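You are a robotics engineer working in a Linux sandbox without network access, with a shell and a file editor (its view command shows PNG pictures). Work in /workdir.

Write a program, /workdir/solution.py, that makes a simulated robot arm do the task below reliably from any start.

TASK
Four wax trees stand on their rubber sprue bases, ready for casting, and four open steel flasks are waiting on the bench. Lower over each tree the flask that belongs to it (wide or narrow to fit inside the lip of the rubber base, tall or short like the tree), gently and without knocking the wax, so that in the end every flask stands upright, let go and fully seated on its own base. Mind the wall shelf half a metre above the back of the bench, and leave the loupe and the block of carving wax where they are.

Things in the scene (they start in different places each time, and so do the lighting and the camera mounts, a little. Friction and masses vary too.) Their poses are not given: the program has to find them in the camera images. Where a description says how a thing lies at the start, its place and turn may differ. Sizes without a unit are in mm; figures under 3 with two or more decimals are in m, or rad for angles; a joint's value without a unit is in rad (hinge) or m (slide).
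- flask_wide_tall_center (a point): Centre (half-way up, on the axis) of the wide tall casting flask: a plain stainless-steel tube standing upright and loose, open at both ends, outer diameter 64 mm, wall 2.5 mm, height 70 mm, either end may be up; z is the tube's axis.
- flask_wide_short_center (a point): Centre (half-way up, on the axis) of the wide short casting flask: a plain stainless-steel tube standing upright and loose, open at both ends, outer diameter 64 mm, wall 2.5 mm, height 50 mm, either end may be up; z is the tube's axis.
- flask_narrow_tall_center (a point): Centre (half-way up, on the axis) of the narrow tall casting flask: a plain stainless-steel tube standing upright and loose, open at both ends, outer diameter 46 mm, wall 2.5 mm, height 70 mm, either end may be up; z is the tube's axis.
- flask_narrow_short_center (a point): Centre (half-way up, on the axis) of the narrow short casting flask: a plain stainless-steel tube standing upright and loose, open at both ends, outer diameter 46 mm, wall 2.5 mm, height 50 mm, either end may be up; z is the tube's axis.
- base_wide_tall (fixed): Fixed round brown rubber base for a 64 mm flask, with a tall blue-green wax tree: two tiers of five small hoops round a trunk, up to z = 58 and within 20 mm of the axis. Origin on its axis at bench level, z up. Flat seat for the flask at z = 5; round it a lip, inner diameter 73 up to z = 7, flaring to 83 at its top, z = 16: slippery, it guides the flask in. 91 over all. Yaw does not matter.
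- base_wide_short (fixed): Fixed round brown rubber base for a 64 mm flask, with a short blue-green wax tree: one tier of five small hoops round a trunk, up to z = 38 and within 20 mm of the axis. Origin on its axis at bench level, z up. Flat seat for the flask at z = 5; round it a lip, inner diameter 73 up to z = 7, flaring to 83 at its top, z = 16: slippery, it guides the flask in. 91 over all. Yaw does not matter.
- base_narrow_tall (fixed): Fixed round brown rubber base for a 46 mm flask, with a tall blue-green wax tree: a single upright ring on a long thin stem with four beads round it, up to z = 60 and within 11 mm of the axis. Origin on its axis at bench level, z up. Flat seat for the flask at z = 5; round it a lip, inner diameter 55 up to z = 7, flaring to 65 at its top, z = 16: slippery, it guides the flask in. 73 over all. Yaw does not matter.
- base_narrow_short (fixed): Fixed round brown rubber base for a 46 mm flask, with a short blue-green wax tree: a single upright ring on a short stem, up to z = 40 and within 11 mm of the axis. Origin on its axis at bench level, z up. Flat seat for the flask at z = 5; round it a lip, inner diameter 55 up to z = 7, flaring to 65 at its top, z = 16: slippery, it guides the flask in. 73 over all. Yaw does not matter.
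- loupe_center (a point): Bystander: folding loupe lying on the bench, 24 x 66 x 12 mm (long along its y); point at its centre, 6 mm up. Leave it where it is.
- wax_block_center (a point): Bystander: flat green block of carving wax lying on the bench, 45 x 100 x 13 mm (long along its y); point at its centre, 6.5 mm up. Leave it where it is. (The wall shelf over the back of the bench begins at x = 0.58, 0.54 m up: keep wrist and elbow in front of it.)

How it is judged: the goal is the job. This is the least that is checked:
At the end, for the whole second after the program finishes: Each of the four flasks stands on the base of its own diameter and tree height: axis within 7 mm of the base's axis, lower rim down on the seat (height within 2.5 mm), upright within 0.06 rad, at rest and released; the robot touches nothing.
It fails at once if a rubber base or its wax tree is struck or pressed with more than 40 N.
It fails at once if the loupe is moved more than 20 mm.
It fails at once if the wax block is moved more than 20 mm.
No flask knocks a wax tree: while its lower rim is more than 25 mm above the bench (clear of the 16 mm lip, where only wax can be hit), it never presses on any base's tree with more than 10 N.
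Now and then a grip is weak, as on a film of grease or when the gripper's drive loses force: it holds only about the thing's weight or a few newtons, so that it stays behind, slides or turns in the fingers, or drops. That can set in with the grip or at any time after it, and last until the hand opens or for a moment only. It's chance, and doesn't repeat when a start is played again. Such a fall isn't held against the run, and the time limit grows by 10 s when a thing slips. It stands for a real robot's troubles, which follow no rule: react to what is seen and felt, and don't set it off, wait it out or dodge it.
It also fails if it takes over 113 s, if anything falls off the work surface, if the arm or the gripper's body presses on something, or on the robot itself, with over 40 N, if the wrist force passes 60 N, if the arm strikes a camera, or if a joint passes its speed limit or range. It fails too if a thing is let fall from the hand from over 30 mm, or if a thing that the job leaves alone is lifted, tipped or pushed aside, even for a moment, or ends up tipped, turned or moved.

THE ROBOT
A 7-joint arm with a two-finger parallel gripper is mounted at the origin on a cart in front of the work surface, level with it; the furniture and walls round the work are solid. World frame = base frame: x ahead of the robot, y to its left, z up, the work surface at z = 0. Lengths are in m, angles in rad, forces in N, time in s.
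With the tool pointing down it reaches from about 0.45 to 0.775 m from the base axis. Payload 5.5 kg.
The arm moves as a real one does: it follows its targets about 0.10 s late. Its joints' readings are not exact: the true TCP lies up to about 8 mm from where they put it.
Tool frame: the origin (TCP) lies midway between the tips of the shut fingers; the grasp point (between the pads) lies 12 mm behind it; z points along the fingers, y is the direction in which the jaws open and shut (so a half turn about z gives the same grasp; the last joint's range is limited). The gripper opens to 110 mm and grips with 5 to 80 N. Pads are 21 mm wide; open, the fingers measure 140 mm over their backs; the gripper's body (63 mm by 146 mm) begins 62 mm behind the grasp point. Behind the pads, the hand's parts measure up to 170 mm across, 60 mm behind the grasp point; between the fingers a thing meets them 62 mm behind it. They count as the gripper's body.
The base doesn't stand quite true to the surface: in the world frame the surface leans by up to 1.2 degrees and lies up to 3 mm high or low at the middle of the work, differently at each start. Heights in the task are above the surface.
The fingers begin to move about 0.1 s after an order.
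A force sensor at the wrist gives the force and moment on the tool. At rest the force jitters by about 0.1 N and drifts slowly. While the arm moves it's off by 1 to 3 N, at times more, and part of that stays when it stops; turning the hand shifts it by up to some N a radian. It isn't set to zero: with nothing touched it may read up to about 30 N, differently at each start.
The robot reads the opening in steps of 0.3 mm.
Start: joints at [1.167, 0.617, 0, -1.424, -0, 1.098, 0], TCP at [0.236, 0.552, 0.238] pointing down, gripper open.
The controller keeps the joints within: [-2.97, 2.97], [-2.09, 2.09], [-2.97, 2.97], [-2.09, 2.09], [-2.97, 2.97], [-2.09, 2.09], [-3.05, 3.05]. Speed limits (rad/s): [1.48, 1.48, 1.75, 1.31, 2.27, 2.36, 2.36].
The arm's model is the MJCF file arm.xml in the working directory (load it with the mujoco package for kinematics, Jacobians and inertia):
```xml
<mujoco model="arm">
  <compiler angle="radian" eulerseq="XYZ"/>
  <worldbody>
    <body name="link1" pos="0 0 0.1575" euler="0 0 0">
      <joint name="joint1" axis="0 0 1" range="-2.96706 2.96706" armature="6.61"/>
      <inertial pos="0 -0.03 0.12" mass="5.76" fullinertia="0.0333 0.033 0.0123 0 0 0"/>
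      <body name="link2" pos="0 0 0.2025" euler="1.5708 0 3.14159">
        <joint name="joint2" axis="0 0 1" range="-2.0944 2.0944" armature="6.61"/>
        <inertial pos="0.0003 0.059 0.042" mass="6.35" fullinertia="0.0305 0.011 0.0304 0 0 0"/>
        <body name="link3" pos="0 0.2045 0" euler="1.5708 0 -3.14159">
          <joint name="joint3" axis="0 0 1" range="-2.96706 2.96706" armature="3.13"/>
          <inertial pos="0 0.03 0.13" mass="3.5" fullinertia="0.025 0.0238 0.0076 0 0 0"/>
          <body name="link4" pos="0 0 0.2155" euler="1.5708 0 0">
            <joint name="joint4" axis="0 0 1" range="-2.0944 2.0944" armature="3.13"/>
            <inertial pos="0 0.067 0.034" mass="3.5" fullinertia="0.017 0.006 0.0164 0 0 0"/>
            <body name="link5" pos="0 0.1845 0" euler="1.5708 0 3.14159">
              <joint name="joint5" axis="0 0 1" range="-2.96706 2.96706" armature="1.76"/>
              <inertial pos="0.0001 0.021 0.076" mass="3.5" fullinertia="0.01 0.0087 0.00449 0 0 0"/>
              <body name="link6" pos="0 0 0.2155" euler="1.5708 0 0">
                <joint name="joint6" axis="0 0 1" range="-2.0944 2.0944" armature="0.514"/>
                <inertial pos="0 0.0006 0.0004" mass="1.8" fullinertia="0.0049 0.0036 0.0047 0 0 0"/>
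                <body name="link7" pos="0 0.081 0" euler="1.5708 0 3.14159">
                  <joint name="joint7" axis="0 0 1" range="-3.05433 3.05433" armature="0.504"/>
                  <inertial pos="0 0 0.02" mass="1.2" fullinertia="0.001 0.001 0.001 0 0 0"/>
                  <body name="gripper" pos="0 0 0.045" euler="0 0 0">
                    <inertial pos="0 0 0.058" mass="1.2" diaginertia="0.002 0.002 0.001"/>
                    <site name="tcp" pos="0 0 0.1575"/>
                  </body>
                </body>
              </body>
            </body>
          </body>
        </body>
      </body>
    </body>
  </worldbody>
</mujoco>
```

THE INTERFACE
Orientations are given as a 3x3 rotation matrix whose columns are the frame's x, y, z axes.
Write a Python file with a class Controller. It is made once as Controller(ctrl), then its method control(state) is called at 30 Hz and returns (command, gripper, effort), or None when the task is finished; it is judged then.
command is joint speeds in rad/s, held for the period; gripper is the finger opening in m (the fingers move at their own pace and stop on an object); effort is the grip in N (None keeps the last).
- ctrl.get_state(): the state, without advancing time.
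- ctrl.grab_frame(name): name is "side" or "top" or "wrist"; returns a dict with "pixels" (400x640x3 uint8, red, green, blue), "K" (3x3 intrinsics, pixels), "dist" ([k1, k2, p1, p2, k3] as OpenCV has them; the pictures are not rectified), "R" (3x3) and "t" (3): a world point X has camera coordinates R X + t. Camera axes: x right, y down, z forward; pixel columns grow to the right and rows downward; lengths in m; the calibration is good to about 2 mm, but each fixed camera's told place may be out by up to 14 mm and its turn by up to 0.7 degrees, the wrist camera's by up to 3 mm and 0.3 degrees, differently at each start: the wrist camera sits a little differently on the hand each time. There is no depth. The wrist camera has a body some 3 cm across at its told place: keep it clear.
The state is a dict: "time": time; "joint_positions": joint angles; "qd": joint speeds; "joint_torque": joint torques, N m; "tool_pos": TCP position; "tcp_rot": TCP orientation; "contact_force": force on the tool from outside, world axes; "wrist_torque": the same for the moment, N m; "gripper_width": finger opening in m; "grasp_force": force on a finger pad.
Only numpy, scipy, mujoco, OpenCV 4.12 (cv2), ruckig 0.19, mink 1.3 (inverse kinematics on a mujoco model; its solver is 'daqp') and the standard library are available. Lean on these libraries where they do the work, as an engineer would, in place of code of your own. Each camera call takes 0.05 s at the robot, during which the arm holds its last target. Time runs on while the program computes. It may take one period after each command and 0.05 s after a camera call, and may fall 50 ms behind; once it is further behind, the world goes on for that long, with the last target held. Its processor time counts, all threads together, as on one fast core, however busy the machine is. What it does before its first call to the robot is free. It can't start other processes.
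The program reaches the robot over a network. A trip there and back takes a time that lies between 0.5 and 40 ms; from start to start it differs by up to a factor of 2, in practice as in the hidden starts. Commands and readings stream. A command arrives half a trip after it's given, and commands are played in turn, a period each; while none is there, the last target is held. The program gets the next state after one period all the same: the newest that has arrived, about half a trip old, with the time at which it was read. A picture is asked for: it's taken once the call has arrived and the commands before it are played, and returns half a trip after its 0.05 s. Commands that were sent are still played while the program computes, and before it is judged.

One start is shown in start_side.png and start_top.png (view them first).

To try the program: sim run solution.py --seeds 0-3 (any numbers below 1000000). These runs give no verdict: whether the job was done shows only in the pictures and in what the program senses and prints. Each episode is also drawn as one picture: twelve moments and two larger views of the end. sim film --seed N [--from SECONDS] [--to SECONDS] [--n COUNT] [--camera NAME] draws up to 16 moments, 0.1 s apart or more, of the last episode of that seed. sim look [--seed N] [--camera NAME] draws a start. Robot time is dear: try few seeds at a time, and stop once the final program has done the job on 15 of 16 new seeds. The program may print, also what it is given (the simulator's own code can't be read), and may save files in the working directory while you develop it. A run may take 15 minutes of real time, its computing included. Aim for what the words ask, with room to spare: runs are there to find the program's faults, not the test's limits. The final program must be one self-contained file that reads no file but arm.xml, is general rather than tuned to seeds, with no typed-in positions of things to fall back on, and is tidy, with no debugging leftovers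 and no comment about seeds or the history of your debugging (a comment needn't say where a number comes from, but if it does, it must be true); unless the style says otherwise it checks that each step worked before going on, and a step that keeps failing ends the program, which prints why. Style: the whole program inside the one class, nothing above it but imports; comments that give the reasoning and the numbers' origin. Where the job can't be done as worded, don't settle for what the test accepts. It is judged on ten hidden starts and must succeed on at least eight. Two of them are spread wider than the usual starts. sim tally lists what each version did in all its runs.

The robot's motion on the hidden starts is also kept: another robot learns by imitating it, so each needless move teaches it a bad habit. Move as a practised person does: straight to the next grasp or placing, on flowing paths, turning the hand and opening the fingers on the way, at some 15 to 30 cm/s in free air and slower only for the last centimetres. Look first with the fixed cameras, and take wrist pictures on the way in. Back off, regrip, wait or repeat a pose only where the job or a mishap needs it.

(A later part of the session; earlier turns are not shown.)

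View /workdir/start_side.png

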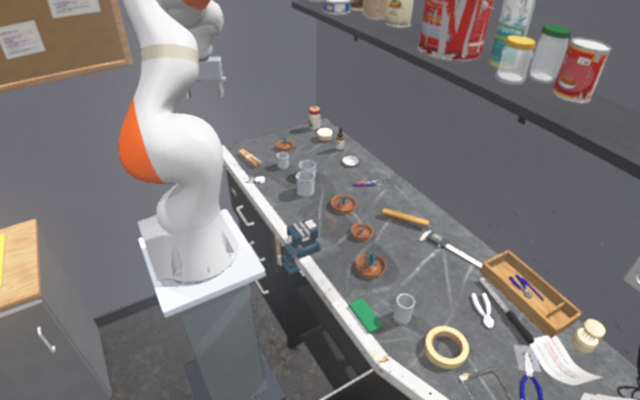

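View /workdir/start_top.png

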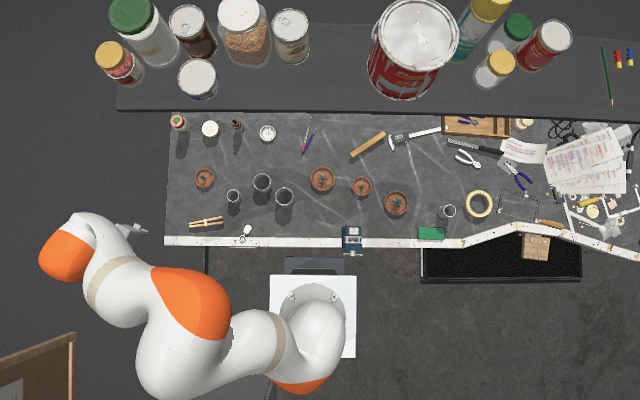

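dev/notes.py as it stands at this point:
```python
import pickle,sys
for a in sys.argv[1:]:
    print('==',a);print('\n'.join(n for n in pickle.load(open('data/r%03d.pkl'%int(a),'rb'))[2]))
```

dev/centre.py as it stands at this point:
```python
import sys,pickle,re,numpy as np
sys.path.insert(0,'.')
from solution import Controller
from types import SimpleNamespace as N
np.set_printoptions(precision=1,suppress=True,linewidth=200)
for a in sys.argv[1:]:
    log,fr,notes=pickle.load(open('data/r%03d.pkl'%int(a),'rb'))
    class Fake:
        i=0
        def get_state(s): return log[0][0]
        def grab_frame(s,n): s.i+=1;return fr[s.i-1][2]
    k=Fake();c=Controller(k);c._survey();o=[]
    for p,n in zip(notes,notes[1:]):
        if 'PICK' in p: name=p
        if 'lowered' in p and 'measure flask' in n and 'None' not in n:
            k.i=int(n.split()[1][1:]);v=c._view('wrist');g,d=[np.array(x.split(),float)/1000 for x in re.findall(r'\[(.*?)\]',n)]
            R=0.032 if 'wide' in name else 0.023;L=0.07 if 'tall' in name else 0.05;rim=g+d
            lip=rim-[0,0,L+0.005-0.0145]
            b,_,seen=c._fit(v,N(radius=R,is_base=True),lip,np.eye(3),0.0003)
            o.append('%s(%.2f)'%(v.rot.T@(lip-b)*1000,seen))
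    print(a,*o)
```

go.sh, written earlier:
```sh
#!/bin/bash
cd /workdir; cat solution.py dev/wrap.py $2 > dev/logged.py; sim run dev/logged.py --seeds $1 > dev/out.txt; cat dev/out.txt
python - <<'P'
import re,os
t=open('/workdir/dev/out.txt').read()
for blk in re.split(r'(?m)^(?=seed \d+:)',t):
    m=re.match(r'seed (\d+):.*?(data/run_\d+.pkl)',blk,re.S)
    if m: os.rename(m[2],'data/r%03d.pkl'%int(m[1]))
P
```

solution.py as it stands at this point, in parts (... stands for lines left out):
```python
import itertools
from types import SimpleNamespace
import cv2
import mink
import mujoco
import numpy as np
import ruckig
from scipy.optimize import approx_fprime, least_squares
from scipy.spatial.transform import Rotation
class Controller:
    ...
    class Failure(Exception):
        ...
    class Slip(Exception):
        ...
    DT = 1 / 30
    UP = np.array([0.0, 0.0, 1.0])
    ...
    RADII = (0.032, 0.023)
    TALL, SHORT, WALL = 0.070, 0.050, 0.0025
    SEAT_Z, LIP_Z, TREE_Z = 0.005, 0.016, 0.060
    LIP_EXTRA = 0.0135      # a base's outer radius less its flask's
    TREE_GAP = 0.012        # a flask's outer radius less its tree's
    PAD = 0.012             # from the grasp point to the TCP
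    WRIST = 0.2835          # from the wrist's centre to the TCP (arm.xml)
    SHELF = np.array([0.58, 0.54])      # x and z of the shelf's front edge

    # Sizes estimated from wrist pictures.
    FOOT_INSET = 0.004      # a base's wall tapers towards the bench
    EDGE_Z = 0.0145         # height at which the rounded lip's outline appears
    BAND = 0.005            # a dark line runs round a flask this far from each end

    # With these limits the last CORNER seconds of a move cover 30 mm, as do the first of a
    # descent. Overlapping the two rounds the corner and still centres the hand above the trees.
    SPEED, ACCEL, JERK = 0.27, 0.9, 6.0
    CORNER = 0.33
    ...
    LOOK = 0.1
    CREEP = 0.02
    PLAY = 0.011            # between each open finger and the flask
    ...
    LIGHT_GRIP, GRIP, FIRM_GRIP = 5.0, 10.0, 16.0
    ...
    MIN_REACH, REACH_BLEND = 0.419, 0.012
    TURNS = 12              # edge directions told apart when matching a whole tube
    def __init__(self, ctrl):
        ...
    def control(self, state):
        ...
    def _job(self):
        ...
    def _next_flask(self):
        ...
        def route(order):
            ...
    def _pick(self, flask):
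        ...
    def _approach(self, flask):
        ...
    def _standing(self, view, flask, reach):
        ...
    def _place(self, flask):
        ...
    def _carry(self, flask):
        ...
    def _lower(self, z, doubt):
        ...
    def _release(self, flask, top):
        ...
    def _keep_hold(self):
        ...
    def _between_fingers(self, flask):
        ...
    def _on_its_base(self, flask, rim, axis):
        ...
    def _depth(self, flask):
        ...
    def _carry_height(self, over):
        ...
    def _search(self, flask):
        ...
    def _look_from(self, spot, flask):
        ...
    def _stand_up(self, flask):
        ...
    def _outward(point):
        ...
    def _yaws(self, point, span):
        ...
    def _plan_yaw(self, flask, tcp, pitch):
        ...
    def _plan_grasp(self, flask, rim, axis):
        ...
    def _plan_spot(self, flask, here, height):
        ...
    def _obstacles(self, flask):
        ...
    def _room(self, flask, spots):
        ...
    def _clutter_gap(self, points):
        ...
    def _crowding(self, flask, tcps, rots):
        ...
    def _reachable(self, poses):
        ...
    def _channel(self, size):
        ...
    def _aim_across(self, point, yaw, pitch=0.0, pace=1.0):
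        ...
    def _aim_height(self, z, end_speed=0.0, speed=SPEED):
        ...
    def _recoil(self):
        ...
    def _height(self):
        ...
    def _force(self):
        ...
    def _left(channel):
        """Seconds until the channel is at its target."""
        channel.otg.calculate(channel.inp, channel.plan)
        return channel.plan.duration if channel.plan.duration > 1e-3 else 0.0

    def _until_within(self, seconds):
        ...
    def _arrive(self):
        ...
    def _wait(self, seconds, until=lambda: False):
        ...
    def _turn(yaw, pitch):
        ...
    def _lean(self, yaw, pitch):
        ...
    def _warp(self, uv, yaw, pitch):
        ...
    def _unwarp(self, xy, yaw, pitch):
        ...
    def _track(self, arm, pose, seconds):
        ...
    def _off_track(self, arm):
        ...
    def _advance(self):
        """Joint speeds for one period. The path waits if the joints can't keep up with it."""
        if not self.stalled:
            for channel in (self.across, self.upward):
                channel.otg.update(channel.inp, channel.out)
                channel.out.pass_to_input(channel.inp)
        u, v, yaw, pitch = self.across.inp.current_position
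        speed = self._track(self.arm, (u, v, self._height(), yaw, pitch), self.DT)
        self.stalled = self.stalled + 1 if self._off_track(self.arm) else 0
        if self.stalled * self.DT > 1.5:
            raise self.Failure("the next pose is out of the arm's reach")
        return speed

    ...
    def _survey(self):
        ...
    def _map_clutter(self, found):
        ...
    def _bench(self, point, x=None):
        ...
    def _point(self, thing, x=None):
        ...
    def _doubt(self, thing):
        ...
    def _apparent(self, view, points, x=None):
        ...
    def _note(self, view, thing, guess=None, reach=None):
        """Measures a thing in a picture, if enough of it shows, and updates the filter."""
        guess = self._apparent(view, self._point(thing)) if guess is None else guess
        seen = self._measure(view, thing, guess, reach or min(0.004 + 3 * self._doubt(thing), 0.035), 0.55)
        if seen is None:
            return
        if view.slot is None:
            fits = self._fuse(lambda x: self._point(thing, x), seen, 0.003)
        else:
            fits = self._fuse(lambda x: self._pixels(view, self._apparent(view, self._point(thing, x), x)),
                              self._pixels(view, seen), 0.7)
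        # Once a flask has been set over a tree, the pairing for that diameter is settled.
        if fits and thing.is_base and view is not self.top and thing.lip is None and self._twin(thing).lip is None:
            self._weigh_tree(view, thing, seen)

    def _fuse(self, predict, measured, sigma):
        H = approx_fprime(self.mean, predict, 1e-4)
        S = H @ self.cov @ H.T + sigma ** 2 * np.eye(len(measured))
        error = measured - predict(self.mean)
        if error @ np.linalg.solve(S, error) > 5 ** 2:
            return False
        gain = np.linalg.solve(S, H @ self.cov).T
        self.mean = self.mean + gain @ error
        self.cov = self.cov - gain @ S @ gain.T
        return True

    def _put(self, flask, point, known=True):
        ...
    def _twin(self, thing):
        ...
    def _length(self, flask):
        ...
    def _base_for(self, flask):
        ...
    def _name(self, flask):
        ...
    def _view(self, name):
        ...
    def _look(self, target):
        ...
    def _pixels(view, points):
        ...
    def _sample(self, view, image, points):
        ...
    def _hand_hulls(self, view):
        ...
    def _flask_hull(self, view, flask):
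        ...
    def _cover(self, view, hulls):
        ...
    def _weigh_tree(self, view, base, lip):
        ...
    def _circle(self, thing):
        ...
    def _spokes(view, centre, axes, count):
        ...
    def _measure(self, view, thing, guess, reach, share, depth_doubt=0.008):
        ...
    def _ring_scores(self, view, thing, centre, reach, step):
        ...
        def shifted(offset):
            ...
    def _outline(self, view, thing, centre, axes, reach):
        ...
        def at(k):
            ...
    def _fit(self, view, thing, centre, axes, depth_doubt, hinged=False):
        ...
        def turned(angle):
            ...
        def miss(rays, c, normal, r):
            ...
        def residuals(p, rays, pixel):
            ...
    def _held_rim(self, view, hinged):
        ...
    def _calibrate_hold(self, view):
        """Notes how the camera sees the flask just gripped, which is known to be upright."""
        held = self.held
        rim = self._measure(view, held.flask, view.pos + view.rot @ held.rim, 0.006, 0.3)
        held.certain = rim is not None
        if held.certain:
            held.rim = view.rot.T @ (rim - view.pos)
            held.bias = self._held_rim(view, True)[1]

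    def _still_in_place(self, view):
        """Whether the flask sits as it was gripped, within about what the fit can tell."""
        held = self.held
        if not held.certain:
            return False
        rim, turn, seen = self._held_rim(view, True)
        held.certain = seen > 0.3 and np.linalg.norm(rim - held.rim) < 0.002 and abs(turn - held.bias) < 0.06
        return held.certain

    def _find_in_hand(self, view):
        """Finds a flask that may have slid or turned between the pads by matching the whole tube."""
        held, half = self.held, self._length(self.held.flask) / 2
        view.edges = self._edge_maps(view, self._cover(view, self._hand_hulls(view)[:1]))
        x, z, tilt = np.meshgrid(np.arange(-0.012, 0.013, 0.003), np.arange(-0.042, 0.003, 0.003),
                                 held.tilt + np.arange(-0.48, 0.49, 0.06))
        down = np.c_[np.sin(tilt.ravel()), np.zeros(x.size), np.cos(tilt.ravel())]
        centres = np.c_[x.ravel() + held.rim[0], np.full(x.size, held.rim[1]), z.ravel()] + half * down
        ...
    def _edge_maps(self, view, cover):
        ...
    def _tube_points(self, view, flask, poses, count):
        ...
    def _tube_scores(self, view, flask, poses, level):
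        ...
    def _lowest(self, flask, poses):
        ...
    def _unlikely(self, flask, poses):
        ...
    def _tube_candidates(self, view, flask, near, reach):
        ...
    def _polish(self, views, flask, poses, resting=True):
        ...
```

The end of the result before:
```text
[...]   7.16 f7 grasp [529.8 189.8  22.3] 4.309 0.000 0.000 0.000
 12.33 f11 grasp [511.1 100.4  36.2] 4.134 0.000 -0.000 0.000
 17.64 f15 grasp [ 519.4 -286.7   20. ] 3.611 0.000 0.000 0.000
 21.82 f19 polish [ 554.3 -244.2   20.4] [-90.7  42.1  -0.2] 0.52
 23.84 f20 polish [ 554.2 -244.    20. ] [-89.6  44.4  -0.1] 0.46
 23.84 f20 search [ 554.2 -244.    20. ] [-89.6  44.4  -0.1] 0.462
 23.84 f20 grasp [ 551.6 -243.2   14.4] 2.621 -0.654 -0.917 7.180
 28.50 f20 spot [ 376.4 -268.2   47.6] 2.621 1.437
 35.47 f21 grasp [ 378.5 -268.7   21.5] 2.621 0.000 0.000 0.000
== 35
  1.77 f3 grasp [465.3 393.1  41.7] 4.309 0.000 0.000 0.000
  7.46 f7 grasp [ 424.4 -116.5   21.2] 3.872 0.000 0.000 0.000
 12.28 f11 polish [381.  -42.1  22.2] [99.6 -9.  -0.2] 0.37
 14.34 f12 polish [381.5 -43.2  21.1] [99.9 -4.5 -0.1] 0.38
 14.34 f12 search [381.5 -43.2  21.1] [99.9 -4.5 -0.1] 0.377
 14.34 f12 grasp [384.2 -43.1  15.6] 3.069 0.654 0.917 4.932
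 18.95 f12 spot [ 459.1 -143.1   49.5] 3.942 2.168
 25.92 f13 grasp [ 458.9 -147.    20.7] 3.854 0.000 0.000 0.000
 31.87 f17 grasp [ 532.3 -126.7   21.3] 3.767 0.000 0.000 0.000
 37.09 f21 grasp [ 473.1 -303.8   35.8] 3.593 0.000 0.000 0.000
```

```bash
cd /workdir; python - <<'E'
import pickle,sys,numpy as np,cv2
sys.path.insert(0,'.')
from solution import Controller
np.set_printoptions(precision=1,suppress=True,linewidth=200)
log=pickle.load(open('data/r031.pkl','rb'))[0]
for l in log[400:406]+log[-2:]: print(l[0]['time'],l[1],l[2])
ims=[]
for a in (30,31):
    log,fr,notes=pickle.load(open('data/r%03d.pkl'%a,'rb'))
    class Fake:
        i=0
        def get_state(s): return log[0][0]
        def grab_frame(s,n): s.i+=1;return fr[s.i-1][2]
    class C(Controller):
        def _measure(s,v,t,g,*a,**k):
            r=super()._measure(v,t,g,*a,**k)
            if v.slot!=0 and (r is not None or v.slot==6): print('  ',k_.i-1,v.slot,t.slot,g*1000,None if r is None else (r-g)*1000,s.mean[29::3]*1000,np.sqrt(s.cov.diagonal()[29::3])*1000)
            return r
    k_=Fake();c=C(k_);c._survey()
    for i in (3,4,7):
        k_.i=i;v=c._view('wrist')
        for t in c.bases+c.flasks: c._note(v,t)
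    ims.append(np.hstack([cv2.resize(fr[1][2]['pixels'][100:360,220:500],None,fx=3,fy=3,interpolation=cv2.INTER_CUBIC)]))
cv2.imwrite('pics/a.png',np.hstack(ims)[...,::-1])
E
```

View /workdir/pics/a.png

```text
14.4667 [0.43969587736775817, -0.1298901438743864, 3.0867514627632926, -0.2000000000000002, 0.09152339656057307] 0.068
14.5 [0.43969587736775817, -0.1298901438743864, 3.0867514627632926, -0.2000000000000002, 0.09152339656057308] 0.068
14.5333 [0.43969587736775817, -0.1298901438743864, 3.0867514627632926, -0.2000000000000002, 0.0915233965605731] 0.068
14.5667 [0.43969587736775817, -0.1298901438743864, 3.0867514627632926, -0.2000000000000002, 0.09152339656057311] 0.068
14.6 [0.43969587736775817, -0.1298901438743864, 3.0867514627632926, -0.2000000000000002, 0.09152339656057314] 0.068
14.6333 [0.43969587736775817, -0.1298901438743864, 3.0867514627632926, -0.2000000000000002, 0.09152339656057315] 0.068
112.1917 [0.43969587736775817, -0.12989014387438658, 3.0867514627632944, -0.20000000000000562, 0.09152339656115117] 0.068
112.225 [0.43969587736775817, -0.12989014387438658, 3.0867514627632944, -0.20000000000000562, 0.09152339656115155] 0.068
   2 6 15 [434.4  -4.4  14.5] [-3.1 -4.5  0. ] [60. 60. 60. 60.] [10. 10. 10. 10.]
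   2 6 18 [492.7 278.8  14.5] [-3.4 -3.8  0. ] [60. 60. 60. 60.] [10. 10. 10. 10.]
   2 6 21 [ 512.8 -122.5   14.5] [-1.6 -3.6  0. ] [60. 60. 60. 60.] [10. 10. 10. 10.]
   2 6 24 [ 537.5 -268.9   14.5] [ 0.8 -2.6  0. ] [60. 60. 60. 60.] [10. 10. 10. 10.]
   2 6 27 [ 416.  -276.7   67.1] [ -7.8 -10.3  -0. ] [60. 60. 60. 60.] [10. 10. 10. 10.]
   2 6 30 [416.7 422.5  73.2] None [50.5 69.4 60.  60. ] [ 4.1  4.3 10.  10. ]
   2 6 33 [443.9 100.8  65.3] None [50.5 69.4 60.  60. ] [ 4.1  4.3 10.  10. ]
   2 6 36 [ 492.1 -411.5   67.6] None [50.5 69.4 60.  60. ] [ 4.1  4.3 10.  10. ]
   2 None 18 [480.1 267.   14. ] [12.3 18.7  0.5] [50.5 69.4 60.  60. ] [ 4.1  4.3 10.  10. ]
   2 None 30 [421.3 436.9  69.2] [ 2.2  0.2 -4.4] [50.  69.9 60.1 59.9] [ 4.   4.2 10.  10. ]
   3 None 30 [422.9 437.3  65.9] [ 1.2 -4.6 -2.6] [51.8 67.9 60.1 59.9] [ 3.1  3.2 10.  10. ]
   4 None 21 [ 512.  -121.8   13.9] [ 1.7 -7.4  7.8] [52.2 67.4 60.1 59.9] [ 3.  3. 10. 10.]
   4 None 33 [449.9 109.   60.9] [-1.  -5.9  5.7] [51.6 68.  60.  60. ] [ 3.  3. 10. 10.]
   7 None 33 [449.1 105.7  66.3] [-0.2 -0.8 -0.1] [51.7 67.8 65.2 54.8] [3.  2.9 3.3 3.5]
   2 6 15 [487.7 119.5  14.5] [3.  5.1 0. ] [60. 60. 60. 60.] [10. 10. 10. 10.]
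   2 6 18 [ 460.9 -305.7   14.5] [5.3 4.  0. ] [60. 60. 60. 60.] [10. 10. 10. 10.]
   2 6 21 [505.8 238.9  14.5] [ 2.4  5.8 -0. ] [60. 60. 60. 60.] [10. 10. 10. 10.]
   2 6 24 [430.6 -36.3  14.5] [ 3.6  4.3 -0. ] [60. 60. 60. 60.] [10. 10. 10. 10.]
   2 6 27 [531.3 381.7  54.3] [ 5.7 11.3  0. ] [60. 60. 60. 60.] [10. 10. 10. 10.]
   2 6 30 [ 476.8 -411.6   43.8] [-2.6 -4.   0. ] [66.3 53.7 60.  60. ] [ 5.1  5.2 10.  10. ]
   2 6 33 [358.  215.2  54.7] [ -8.7 -18.1  -0. ] [68.4 51.5 60.  60. ] [ 4.  4. 10. 10.]
   2 6 36 [ 440.5 -131.5   63.1] [-1.5 -3.1 -0. ] [69.  50.9 48.1 71.8] [4.  3.9 4.6 4.7]
   2 None 21 [528.6 251.3  14.4] [ 1.2  9.5 12.8] [69.1 50.9 49.6 70.1] [4.  3.9 3.  2.9]
   2 None 27 [545.3 384.8  80.7] [ 5.4 -8.8 -6.9] [68.7 51.2 49.5 70.3] [3.9 3.9 3.  2.9]
   3 None 15 [514.1 135.8  20.3] [ 1.1 -0.1  4.9] [66.6 53.1 49.1 70.7] [3.  3.1 2.9 2.9]
   3 None 21 [531.4 256.6  23.9] [-0.9 -2.7  4.5] [65.9 53.7 49.  70.7] [2.9 3.1 2.9 2.9]
   3 None 33 [377.3 219.3  57.8] [-1.  -2.  -6.8] [64.7 54.9 48.7 71. ] [2.8 3.  2.9 2.9]
   4 None 24 [457.9 -20.6  18.9] [ 1.5 -6.2 -3. ] [64.5 55.1 46.6 72.8] [2.8 3.  2.4 2.5]
   7 None 15 [514.7 134.2  21.7] [-3.1 -6.1 -4.8] [64.3 55.4 46.7 72.8] [2.8 2.9 2.4 2.5]
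   7 None 18 [ 490.7 -293.    12.7] [ 1.1 -4.3  7.7] [64.5 55.2 46.8 72.7] [2.8 2.9 2.4 2.4]
   7 None 24 [458.2 -24.8  19.2] [-1.2 -4.1 -2.9] [66.1 53.6 47.4 72.1] [2.6 2.8 2.4 2.4]
   7 None 36 [ 457.1 -133.2   75.2] [-1.9 -1.8 -5. ] [66.  53.7 47.5 72. ] [2.6 2.8 2.3 2.4]
```

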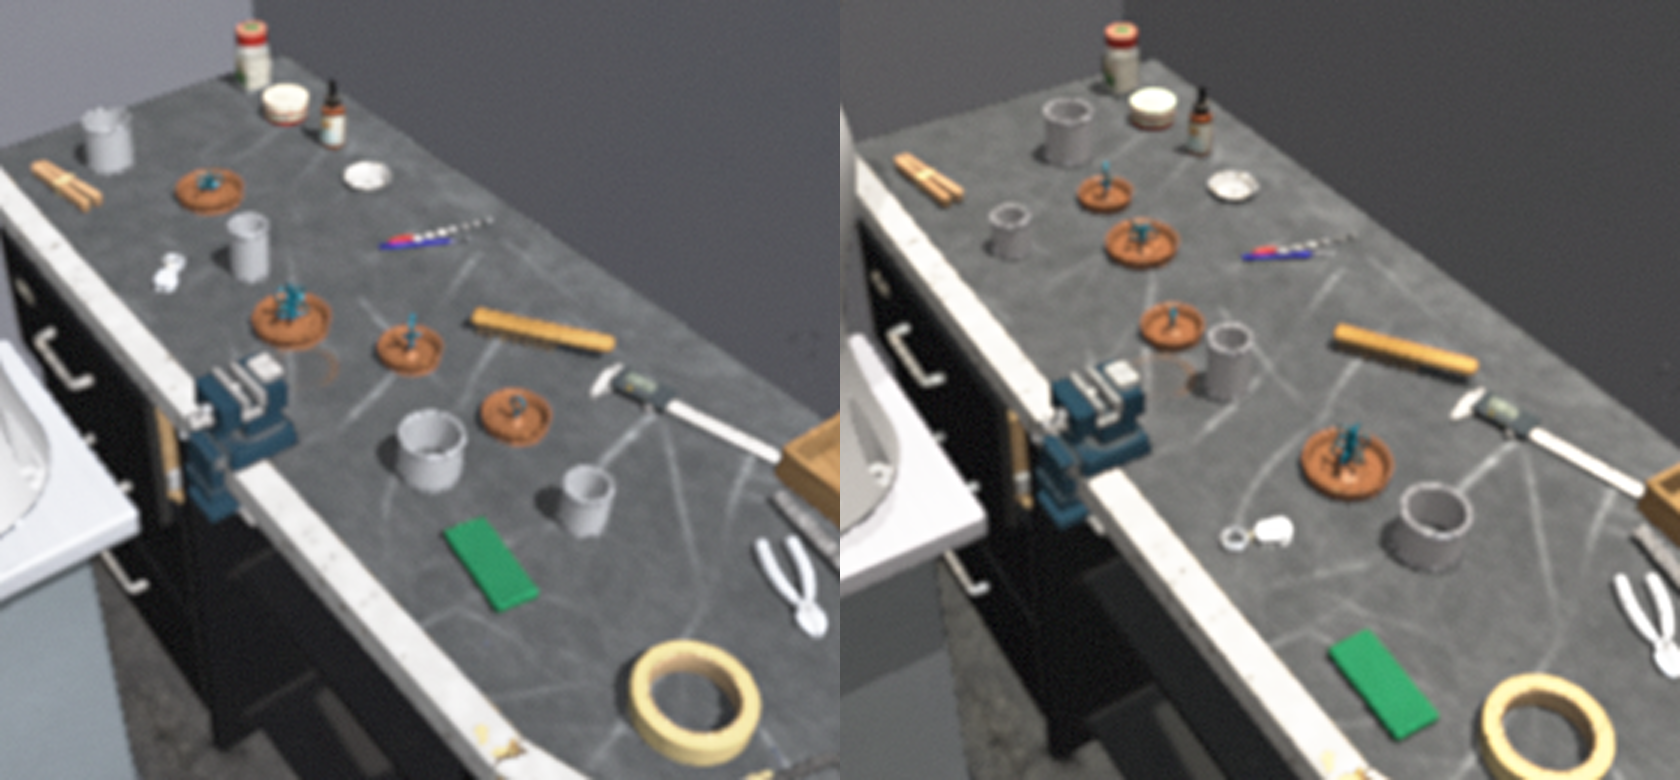

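```bash
cd /workdir; cat > dev/bias.py <<'E'
import sys,pickle,re,numpy as np,cv2
sys.path.insert(0,'.')
from solution import Controller
from types import SimpleNamespace as N
np.set_printoptions(precision=2,suppress=True,linewidth=200)
rows=[];chk=[]
for a in (7,8,9,10,11,12,13,23,24,25,26,32,33,34,35):
    log,fr,notes=pickle.load(open('data/r%03d.pkl'%a,'rb'))
    class Fake:
        i=0
        def get_state(s): return log[0][0]
        def grab_frame(s,n): s.i+=1;return fr[s.i-1][2]
    k=Fake();c=Controller(k);c._survey();ref=[]
    for p,n in zip(notes,notes[1:]):
        if 'PICK' in p: name=p
        R=0.032 if 'wide' in name else 0.023;L=0.07 if 'tall' in name else 0.05
        if 'measure flask' in n and 'None' not in n:
            g,d=[np.array(x.split(),float)/1000 for x in re.findall(r'\[(.*?)\]',n)];i=int(n.split()[1][1:])
            if 'lowered' in p: ref.append((R,g+d-[0,0,L+0.005-0.0145],i))
            if 'grasp' in p:
                k.i=i;v=c._view('wrist');rim=g+d
                ang=np.radians(np.arange(-50,51,4));sp=np.outer(np.cos(ang),-v.rot[:,0])+np.outer(np.sin(ang),v.rot[:,1])
                o=[]
                for LL in (0.05,0.07):
                    h=np.arange(LL-0.009,LL+0.0045,0.0015)
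                    im=c._sample(v,v.bright,rim+R*sp[:,None]-h[None,:,None]*c.UP)
                    o.append(np.percentile(np.abs(np.diff(im,axis=1)).max(1),30))
                chk.append((L,*o))
    for R,p,last in ref:
        for i in range(2,last):
            k.i=i;v=c._view('wrist');t=N(radius=R,is_base=True)
            m=c._measure(v,t,p,0.015,0.55)
            if m is None: continue
            px=fr[i][2]['pixels'].astype('f4');tot=px.sum(2)+20
            uv=np.int32(c._pixels(v,p));loc=np.median(tot[max(uv[1]-15,0):uv[1]+15,max(uv[0]-15,0):uv[0]+15])
            v.brown=v.brown*tot/loc
            m2=c._fit(v,t,m,np.eye(3),0.008)[0]
            ray=p-v.C;d=np.linalg.norm(ray);rows.append((a,R,d,np.hypot(*ray[:2])/d,1000*(m-p)[2],1000*(m2-p)[2]))
r=np.array(rows)
for lo,hi in ((0,.35),(.35,.5),(.5,.65),(.65,1)):
  for R in (.032,.023):
    q=r[(r[:,3]>lo)&(r[:,3]<=hi)&(r[:,1]==R)];print(lo,hi,R,len(q),'dist',q[:,2].mean().round(2),'mean',q[:,4:].mean(0),'std',q[:,4:].std(0))
c=np.array(chk)
np.set_printoptions(precision=3)
for L in (.05,.07): print(L,np.sort(c[c[:,0]==L,1]),'\n   ',np.sort(c[c[:,0]==L,2]))
E
python dev/bias.py
```

```text
Traceback (most recent call last):
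  File "/workdir/dev/bias.py", line 16, in <module>
    R=0.032 if 'wide' in name else 0.023;L=0.07 if 'tall' in name else 0.05
                         ^^^^
NameError: name 'name' is not defined
```

```bash
cd /workdir; sed -i "s/^rows=\[\];chk=\[\]/rows=[];chk=[];name=''/" dev/bias.py; python dev/bias.py
```

```text
0 0.35 0.032 30 dist 0.25 mean [-0.69 -1.11] std [0.72 0.61]
0 0.35 0.023 33 dist 0.25 mean [-0.84 -1.37] std [1.12 0.95]
0.35 0.5 0.032 19 dist 0.25 mean [ 0.15 -0.42] std [0.9  0.95]
0.35 0.5 0.023 13 dist 0.26 mean [-0.05 -1.17] std [1.26 0.95]
0.5 0.65 0.032 10 dist 0.29 mean [2.09 1.64] std [1.77 1.68]
0.5 0.65 0.023 24 dist 0.32 mean [3.08 1.91] std [1.76 2.26]
0.65 1 0.032 9 dist 0.42 mean [1.87 2.02] std [2.25 2.09]
0.65 1 0.023 18 dist 0.35 mean [2.32 2.28] std [2.   2.09]
0.05 [0.066 0.077 0.084 0.088 0.11  0.114 0.117 0.118 0.119 0.124 0.124 0.128 0.135 0.138 0.139 0.142 0.145 0.146 0.151 0.158 0.165 0.179 0.18  0.185 0.188 0.19  0.195 0.196 0.203] 
    [0.006 0.007 0.007 0.007 0.008 0.008 0.008 0.008 0.008 0.009 0.009 0.009 0.009 0.01  0.01  0.01  0.01  0.01  0.01  0.01  0.011 0.011 0.011 0.011 0.012 0.012 0.013 0.015 0.023]
0.07 [0.003 0.004 0.004 0.004 0.004 0.004 0.004 0.004 0.004 0.004 0.004 0.005 0.005 0.005 0.005 0.005 0.005 0.006 0.006 0.006 0.006 0.006 0.006 0.006 0.006 0.007 0.007 0.007 0.007 0.008] 
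    [0.063 0.067 0.074 0.075 0.078 0.079 0.087 0.092 0.098 0.098 0.101 0.102 0.105 0.108 0.111 0.114 0.115 0.118 0.12  0.134 0.139 0.14  0.145 0.146 0.151 0.156 0.171 0.179 0.182 0.183]
```

```bash
cd /workdir; for f in 0.003 0.002 0.001; do echo $f; sed "s/^rows=/Controller.FOOT_INSET=$f;rows=/" dev/bias.py > dev/b2.py; python dev/b2.py | head -8; done
python - <<'E'
s=open('solution.py').read()
def rep(a,b,n=1):
    global s
    assert s.count(a)>=1,a
    s=s.replace(a,b)
rep('''                channel.otg.update(channel.inp, channel.out)
                channel.out.pass_to_input(channel.inp)
''','''                inp = channel.inp
                result = channel.otg.update(inp, channel.out)
                channel.out.pass_to_input(inp)
                # Rounding errors left at the end would count as a move still to be made.
                if result == ruckig.Result.Finished and not any(inp.target_velocity):
                    inp.current_position = inp.target_position
                    inp.current_velocity = inp.current_acceleration = inp.target_velocity
''')
rep("        return channel.plan.duration if channel.plan.duration > 1e-3 else 0.0","        return channel.plan.duration")
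rep('''            fits = self._fuse(lambda x: self._point(thing, x), seen, 0.003)
        else:
            fits = self._fuse(lambda x: self._pixels(view, self._apparent(view, self._point(thing, x), x)),
                              self._pixels(view, seen), 0.7)
''','''            # 3 mm for the joint readings and the mount. The distance comes from the circle's size,
            # which is less sure for a base's colour edge than for a rim.
            ray = seen - view.C
            share = (0.5 if thing.is_base else 0.2) * np.linalg.norm(ray) / view.K[0, 0] / self._circle(thing)
            fits = self._fuse(lambda x: self._point(thing, x), seen,
                              0.003 ** 2 * np.eye(3) + share ** 2 * np.outer(ray, ray))
        else:
            fits = self._fuse(lambda x: self._pixels(view, self._apparent(view, self._point(thing, x), x)),
                              self._pixels(view, seen), 0.7 ** 2 * np.eye(2))
''')
rep("def _fuse(self, predict, measured, sigma):\n","def _fuse(self, predict, measured, noise, gate=5):\n        \"\"\"One Kalman update; a measurement more than gate standard deviations off is dropped.\"\"\"\n")
rep("+ sigma ** 2 * np.eye(len(measured))","+ noise")
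rep("> 5 ** 2:","> gate ** 2:")
rep('''        H = approx_fprime(self.mean, predict, 1e-4)''','''        H = np.atleast_2d(approx_fprime(self.mean, predict, 1e-4))''')
rep('''            held.bias = self._held_rim(view, True)[1]
''','''            held.bias = self._held_rim(view, True)[1]
            self._check_length(view, rim)

    def _check_length(self, view, rim):
        """Settles tall or short by where the held flask's near wall ends."""
        flask = self.held.flask
        angles = np.radians(np.arange(-50, 51, 4))
        wall = rim + flask.radius * np.c_[-np.cos(angles), np.sin(angles)] @ view.rot[:, :2].T
        edges = {}
        for length in (self.SHORT, self.TALL):
            down = length + np.arange(-0.009, 0.0045, 0.0015)
            steps = np.diff(self._sample(view, view.bright, wall[:, None] - down[:, None] * self.UP))
            edges[length] = np.percentile(np.abs(steps).max(1), 30)
        # The end and its dark band gave steps of 0.06 and more, bare wall or bench 0.025 at most.
        length, other = sorted(edges, key=edges.get, reverse=True)
        self.dbg = ("length", length, float(edges[length]), float(edges[other]))
        if edges[length] > max(0.04, 2.5 * edges[other]):
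            self._fuse(lambda x: x[[flask.slot + 2]], np.array([length]), 0.0003 ** 2 * np.eye(1), np.inf)
''')
open('solution.py','w').write(s)
E
```

```text
0.003
0 0.35 0.032 30 dist 0.25 mean [-0.69 -1.11] std [0.72 0.61]
0 0.35 0.023 33 dist 0.25 mean [-0.84 -1.37] std [1.12 0.95]
0.35 0.5 0.032 19 dist 0.25 mean [ 0.1  -0.51] std [0.98 1.03]
0.35 0.5 0.023 14 dist 0.25 mean [-0.13 -1.06] std [1.13 0.85]
0.5 0.65 0.032 10 dist 0.29 mean [0.85 0.55] std [0.92 0.88]
0.5 0.65 0.023 24 dist 0.32 mean [0.49 0.14] std [1.12 1.15]
0.65 1 0.032 10 dist 0.4 mean [-0.05  0.03] std [2.1  2.03]
0.65 1 0.023 20 dist 0.34 mean [0.08 0.07] std [1.57 1.46]
0.002
0 0.35 0.032 30 dist 0.25 mean [-0.75 -1.17] std [0.72 0.61]
0 0.35 0.023 33 dist 0.25 mean [-0.96 -1.49] std [1.13 0.98]
0.35 0.5 0.032 19 dist 0.25 mean [-0.89 -1.39] std [1.04 1.16]
0.35 0.5 0.023 14 dist 0.25 mean [-1.44 -1.92] std [1.14 1.04]
0.5 0.65 0.032 10 dist 0.29 mean [-0.7  -0.83] std [1.11 1.17]
0.5 0.65 0.023 24 dist 0.32 mean [-1.87 -2.08] std [1.13 1.17]
0.65 1 0.032 10 dist 0.39 mean [-1.38 -1.4 ] std [2.39 2.36]
0.65 1 0.023 17 dist 0.34 mean [-1.7  -1.73] std [1.68 1.68]
0.001
0 0.35 0.032 30 dist 0.25 mean [-1.15 -1.57] std [1.03 0.92]
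0 0.35 0.023 33 dist 0.25 mean [-1.52 -2.07] std [1.59 1.49]
0.35 0.5 0.032 18 dist 0.25 mean [-2.66 -2.99] std [1.33 1.73]
0.35 0.5 0.023 14 dist 0.25 mean [-3.57 -3.98] std [1.86 1.97]
0.5 0.65 0.032 10 dist 0.29 mean [-2.4  -2.53] std [1.65 1.68]
0.5 0.65 0.023 23 dist 0.32 mean [-4.24 -4.4 ] std [1.5 1.7]
0.65 1 0.032 9 dist 0.41 mean [-3.16 -3.26] std [3.02 3.09]
0.65 1 0.023 14 dist 0.34 mean [-3.27 -3.58] std [2.04 2.03]
```

```bash
cd /workdir; sed -i 's/FOOT_INSET = 0.004 /FOOT_INSET = 0.003 /' solution.py; cat > dev/lean.py <<'E'

_B2=Controller
class Controller(_B2):
    drops=0;dropping=False
    def _place(s,f):
        if f.tries==1 and s.drops<2:
            s.drops+=1
            b=s._base_for(f);p=s._point(b);a=s.top.C[0]*1e4+2*s.drops
            d=(0.014,f.radius+0.022,f.radius+0.03)[int(s.top.C[1]*1e5+s.drops)%3]
            s._aim_across(p+d*np.array([np.cos(a),np.sin(a),0]),s._plan_yaw(f,p,0.));yield from s._arrive()
            if d>0.03: s._aim_height(s._height()-0.06);yield from s._arrive()
            print('%.1f DROP'%s.state['time'],s._name(f),d);s.opening=0.1
            while True: yield
        yield from super()._place(f)
E
dev/go.sh 31 dev/slide.py; dev/go.sh 36-38 dev/lean.py;  python dev/notes.py 36 37 38 | grep  "==\|polish\|search\|spot\|found\|grasp\|PICK\|lowered"; python dev/centre.py 31 36 37 38
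```

```text
seed 31: ran (32.95 s, 1.18 s of it while the program computed)
  peaks (forces smoothed over 0.04 s; joint_speed as a share of its limit): {'wrist_N': 9.23, 'joint_speed': 0.69}
  printed:
    STAGED narrow short 0.004 0.15
    6.2 in hand [  0.   0. -27.] [  5.   -2.3 -19.8] -0.158
    STAGED narrow tall 0.016 -0.2
    14.8 in hand [  0.   0. -32.] [ -4.1  -2.6 -18.1] 0.162
    22.5 DROP in descent
    22.8 retry wide tall
    STAGED wide short 0.012 0
    28.8 in hand [  0.   0. -27.] [ -0.3  -2.6 -16.6] -0.031
    data/run_383408.pkl [1, 1, 1, 1] [2, 1, 1, 1] shelf 117 stalls 0 [44 34  0 71 19 31 39]
seed 31 drawn, picture: /workdir/pics/film_46_31.png
1 run
seed 36: ran (69.83 s, 6.67 s of it while the program computed)
  peaks (forces smoothed over 0.04 s; joint_speed as a share of its limit): {'wrist_N': 43.48, 'joint_speed': 0.85}
  printed:
    7.3 DROP narrow short 0.045
    7.5 retry narrow short
    11.8 search [613.1 272.8  21.9] [98.3 17.7  5.7]
    15.9 retry narrow short
    25.3 search [613.6 273.8  24.7] [97.6 19.8  8.8]
    34.9 retry narrow short
    44.9 DROP wide short 0.062
    45.1 retry wide short
    50.1 search [426.2 182.2  58.1] [-10.9  25.5  96.1]
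    55.5 in hand [ -0.3   0.7 -26.8] [ -1.7  -1.7 -26.7] 0.057
    data/run_352649.pkl [1, 1, 1, 1] [1, 2, 1, 4] shelf 91 stalls 0 [71 41 82 62 85 53 85]
seed 37: ran (52.48 s, 3.57 s of it while the program computed)
  peaks (forces smoothed over 0.04 s; joint_speed as a share of its limit): {'wrist_N': 8.98, 'joint_speed': 0.72}
  printed:
    5.8 DROP wide short 0.062
    6.0 retry wide short
    10.1 search [460.7 363.6  47.5] [ -0.3 -29.8  95.5]
    15.2 in hand [  2.6  -0.4 -26.6] [  2.4   0.  -27.3] -0.141
    23.0 DROP narrow tall 0.014
    23.2 retry narrow tall
    27.0 search [ 543.5 -347.7   68.7] [80.  31.6 51. ]
    34.3 retry narrow tall
    data/run_482597.pkl [1, 1, 1, 1] [2, 1, 3, 1] shelf 95 stalls 0 [40 35  0 73 60 40 65]
seed 38: ran (60.2 s, 5.05 s of it while the program computed)
  peaks (forces smoothed over 0.04 s; joint_speed as a share of its limit): {'wrist_N': 8.69, 'joint_speed': 0.85}
  printed:
    6.2 DROP wide short 0.054
    6.4 retry wide short
    10.6 search [553.7 -43.6  61. ] [11.1 30.7 94.5]
    16.1 in hand [ -3.    0.5 -26.5] [ -2.5  -0.8 -28.1] 0.201
    22.5 DROP narrow short 0.053
    22.7 retry narrow short
    29.2 search [369.3 134.3  22.3] [95.8 28.8  0.2]
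    38.6 retry narrow short
    data/run_512248.pkl [1, 1, 1, 1] [2, 1, 3, 1] shelf 99 stalls 0 [48 41 44 76 69 39 85]
seed 36 drawn, picture: /workdir/pics/film_49_36.png
seed 37 drawn, picture: /workdir/pics/film_49_37.png
seed 38 drawn, picture: /workdir/pics/film_49_38.png
3 run
== 36
  0.00 f2 PICK narrow short 1 [-3.7  3.4  2.3 -3.1] [70.6 49.1 69.2 50.7]
  3.34 f3 grasp [483.7 -86.1  23.4] 3.959 0.000 0.000 0.445
  7.53 f4 PICK narrow short 2 [-6.8  3.4  2.3 -3.1] [71.6 48.  69.7 50. ]
  9.53 f7 polish [677.3 199.9  37.4] [-22.8  30.7  92.4] 0.64
 11.84 f8 polish [588.5 268.4  20.5] [98.3 17.7  5.7] 0.47
 11.84 f8 search [588.5 268.4  20.5] [98.3 17.7  5.7] 0.466
 11.84 f8 grasp [586.6 269.6  15.2] 3.501 -0.785 -0.844 17.111
 15.89 f8 PICK narrow short 3 [-6.8  3.4  2.3 -5.4] [70.9 48.7 69.8 50. ]
 19.58 f11 polish [679.7 199.8  34.1] [-16.9  34.9  92.2] 0.60
 21.79 f12 polish [679.1 199.7  34.1] [-16.5  34.6  92.4] 0.11
 21.79 f12 search [679.1 199.7  34.1] [-16.5  34.6  92.4] 0.112
 23.15 f13 polish [674.2 196.1  40.3] [-23.9  22.2  94.6] 0.57
 25.26 f14 polish [589.2 268.8  22.5] [97.6 19.8  8.8] 0.48
 25.26 f14 search [589.2 268.8  22.5] [97.6 19.8  8.8] 0.476
 25.26 f14 grasp [587.4 269.8  16.8] 3.494 -0.785 -0.874 15.142
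 30.03 f14 spot [387.2 269.7  48.9] 3.669 3.424
 34.73 f14 lowered True tcp-goal -2.0
 34.93 f14 PICK narrow short 4 [-6.8  3.4  2.3 -5.4] [70.9 48.7 69.8 50. ]
 37.20 f15 grasp [393.7 268.7  23.1] 3.669 0.000 0.000 0.458
 40.52 f17 lowered True tcp-goal 1.5
 40.72 f18 PICK wide short 1 [-12.9   3.4   2.3  -5.4] [70.7 49.  69.8 50. ]
 41.94 f19 grasp [549.1 181.7  22.7] 3.669 0.000 0.000 0.000
 45.14 f20 PICK wide short 2 [-12.9   3.4   2.3  -5.4] [70.  50.  69.8 50. ]
 47.89 f23 polish [427.8 175.4  31. ] [-11.9  25.1  96.1] 0.70
 50.06 f24 polish [428.9 175.8  34. ] [-10.9  25.5  96.1] 0.66
 50.06 f24 search [428.9 175.8  34. ] [-10.9  25.5  96.1] 0.657
 50.06 f24 grasp [428.5 175.3  32.2] 4.942 0.262 0.015 1.694
 55.53 f26 polish [455.9 111.3 122.5] [ -0.8  -4.3 -99.9] 0.49
 55.53 f26 found in hand [ -1.9  -1.7 -27.3] [ 5.7 -0.5 99.8] 0.486
 57.60 f26 lowered True tcp-goal 0.3
 57.80 f27 PICK wide tall 1 [-15.3   3.4   2.3  -5.4] [70.  50.  69.8 50. ]
 59.09 f28 grasp [514.4   1.   38.1] 4.156 0.000 0.000 0.000
 62.78 f30 lowered True tcp-goal 0.2
 62.98 f31 PICK narrow tall 1 [-15.3   3.4   2.3  -5.4] [70.  50.  69.8 50. ]
 64.31 f32 grasp [ 445.5 -341.    40.7] 3.807 0.000 -0.000 0.233
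 67.46 f34 lowered True tcp-goal 1.0
== 37
  0.00 f2 PICK wide short 1 [-7.2  3.7  2.9 -2.8] [50.8 69.1 68.6 51.3]
  2.34 f3 grasp [413.5 178.   17.3] 3.698 0.000 0.000 0.000
  5.96 f4 PICK wide short 2 [-7.2  3.7  2.9 -9.5] [50.  70.  68.4 51.5]
  7.89 f7 polish [460.9 370.3  22.9] [ -4.3 -26.4  96.4] 0.64
 10.05 f8 polish [460.8 371.   23.6] [ -0.3 -29.8  95.5] 0.62
 10.05 f8 search [460.8 371.   23.6] [ -0.3 -29.8  95.5] 0.622
 10.05 f8 grasp [460.9 369.6  21.5] 4.612 -0.131 -0.171 1.093
 15.22 f10 polish [460.2 442.9 112.1] [  -1.4   -2.8 -100. ] 0.54
 15.22 f10 found in hand [  3.1  -0.1 -25.7] [-14.    1.1  99. ] 0.537
 17.20 f10 lowered True tcp-goal 0.6
 17.40 f11 PICK narrow tall 1 [-7.2  3.7  2.9 -9.5] [50.  70.  68.3 51.6]
 18.87 f12 grasp [491.9 279.4  30.6] 4.612 0.000 0.000 0.000
 23.22 f13 PICK narrow tall 2 [-7.2  3.7  2.9 -9.5] [50.  70.1 70.  50.1]
 25.04 f16 polish [ 515.4 -358.7   52.7] [81.3 27.7 51.2] 0.49
 26.98 f17 polish [ 515.5 -358.8   50.8] [80.  31.6 51. ] 0.54
 26.98 f17 search [ 515.5 -358.8   50.8] [80.  31.6 51. ] 0.542
 26.98 f17 grasp [ 524.6 -355.    48.9] 3.480 0.262 0.773 3.757
 30.64 f17 spot [ 549.5 -304.9   72.4] 3.480 0.752
 34.08 f17 lowered True tcp-goal 1.8
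 34.27 f17 PICK narrow tall 3 [-7.2  3.7  4.  -9.5] [50. 70. 70. 50.]
 36.44 f18 grasp [ 547.3 -305.6   41.2] 3.480 0.000 0.000 0.000
 39.59 f20 lowered True tcp-goal 1.8
 39.79 f21 PICK narrow short 1 [-7.2  3.7  7.7 -9.5] [50.  70.  70.  49.8]
 41.16 f22 grasp [ 457.1 -249.1   23.9] 3.480 0.000 0.000 0.000
 45.10 f24 lowered True tcp-goal 2.1
 45.30 f25 PICK wide tall 1 [-7.2  3.7  7.7 -9.5] [50.  69.9 70.  50. ]
 46.57 f26 grasp [500.5 132.3  32.7] 3.480 0.000 0.000 0.000
 50.12 f28 lowered True tcp-goal 0.6
== 38
  0.00 f2 PICK wide short 1 [ 2.6 -3.5 -2.6  9.5] [50.  70.1 50.3 69.6]
  2.54 f4 grasp [425.6 142.9  22.8] 4.309 0.000 0.000 0.000
  6.37 f5 PICK wide short 2 [ 2.6 -3.5 -2.6 10.8] [50.  70.  50.3 69.6]
  8.49 f8 polish [549.9 -50.8  35.9] [12.2 30.4 94.5] 0.72
 10.63 f9 polish [550.9 -51.2  37.3] [11.1 30.7 94.5] 0.69
 10.63 f9 search [550.9 -51.2  37.3] [11.1 30.7 94.5] 0.690
 10.63 f9 grasp [551.4 -49.6  35.1] 4.269 0.131 0.200 1.486
 16.05 f11 polish [ 525.9 -110.8  127.8] [  2.4  -2.7 -99.9] 0.49
 16.05 f11 found in hand [ -2.9  -0.4 -28.3] [19.9 -3.7 97.9] 0.493
 17.85 f11 lowered True tcp-goal 0.7
 18.05 f12 PICK narrow short 1 [ 2.6 -3.5 -9.4 10.8] [50.  69.9 50.5 69.3]
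 19.31 f13 grasp [ 426.3 -109.    25.3] 3.920 0.000 0.000 0.000
 22.69 f14 PICK narrow short 2 [ 2.6 -3.5 -9.4 10.8] [50.  69.9 50.  70.2]
 24.76 f17 polish [283.3 264.7  31. ] [-80.5  -1.3  59.3] 0.22
 26.82 f18 polish [344.6 128.   22.2] [95.6 29.5 -0.1] 0.25
 29.23 f19 polish [345.4 127.1  22.2] [95.8 28.8  0.2] 0.30
 29.23 f19 search [345.4 127.1  22.2] [95.8 28.8  0.2] 0.303
 29.23 f19 grasp [348.  127.7  16.7] 3.457 0.654 0.914 3.972
 33.81 f19 spot [498.  177.7  50.2] 2.584 2.165
 38.41 f19 lowered True tcp-goal -0.8
 38.61 f19 PICK narrow short 3 [  2.6  -3.5 -10.1  10.8] [50.  69.9 50.  70.2]
 40.94 f20 grasp [498.9 176.3  21.8] 2.584 0.000 -0.000 0.000
 44.40 f22 lowered True tcp-goal 0.1
 44.60 f23 PICK wide tall 1 [  2.6  -3.5 -12.   10.8] [50.  69.9 50.  70.2]
 47.56 f24 grasp [ 446.5 -511.    48.1] 2.584 0.000 -0.000 0.252
 50.85 f26 lowered True tcp-goal 1.4
 51.05 f27 PICK narrow tall 1 [  2.6  -3.5 -12.   10.8] [50. 70. 50. 70.]
 52.74 f28 grasp [ 547.8 -254.2   43.9] 2.584 0.000 -0.000 0.000
 57.83 f30 lowered True tcp-goal 0.1
31 [-0.4 -1.3 -0.2](0.49) [ 0.8 -0.6 -0.1](0.54) [ 1.2 -0.1  0.3](0.53)
36 [-0.3 -0.1 -0.1](0.42) [-1.2 -0.3  0.1](0.47) [-1.  -0.4 -0.1](0.56) [-0.3 -0.4 -0.1](0.61)
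37 [-1.1 -0.1 -0.5](0.48) [-0.4 -0.7 -0.3](0.59) [-0.7 -0.4 -0.4](0.44) [-1.  -0.  -0.3](0.56)
38 [-0.7 -0.8  0.1](0.46) [ 0.1  0.3 -0.2](0.43) [-0.2 -0.1  0.1](0.59) [-0.4  0.4  0.1](0.64)
```

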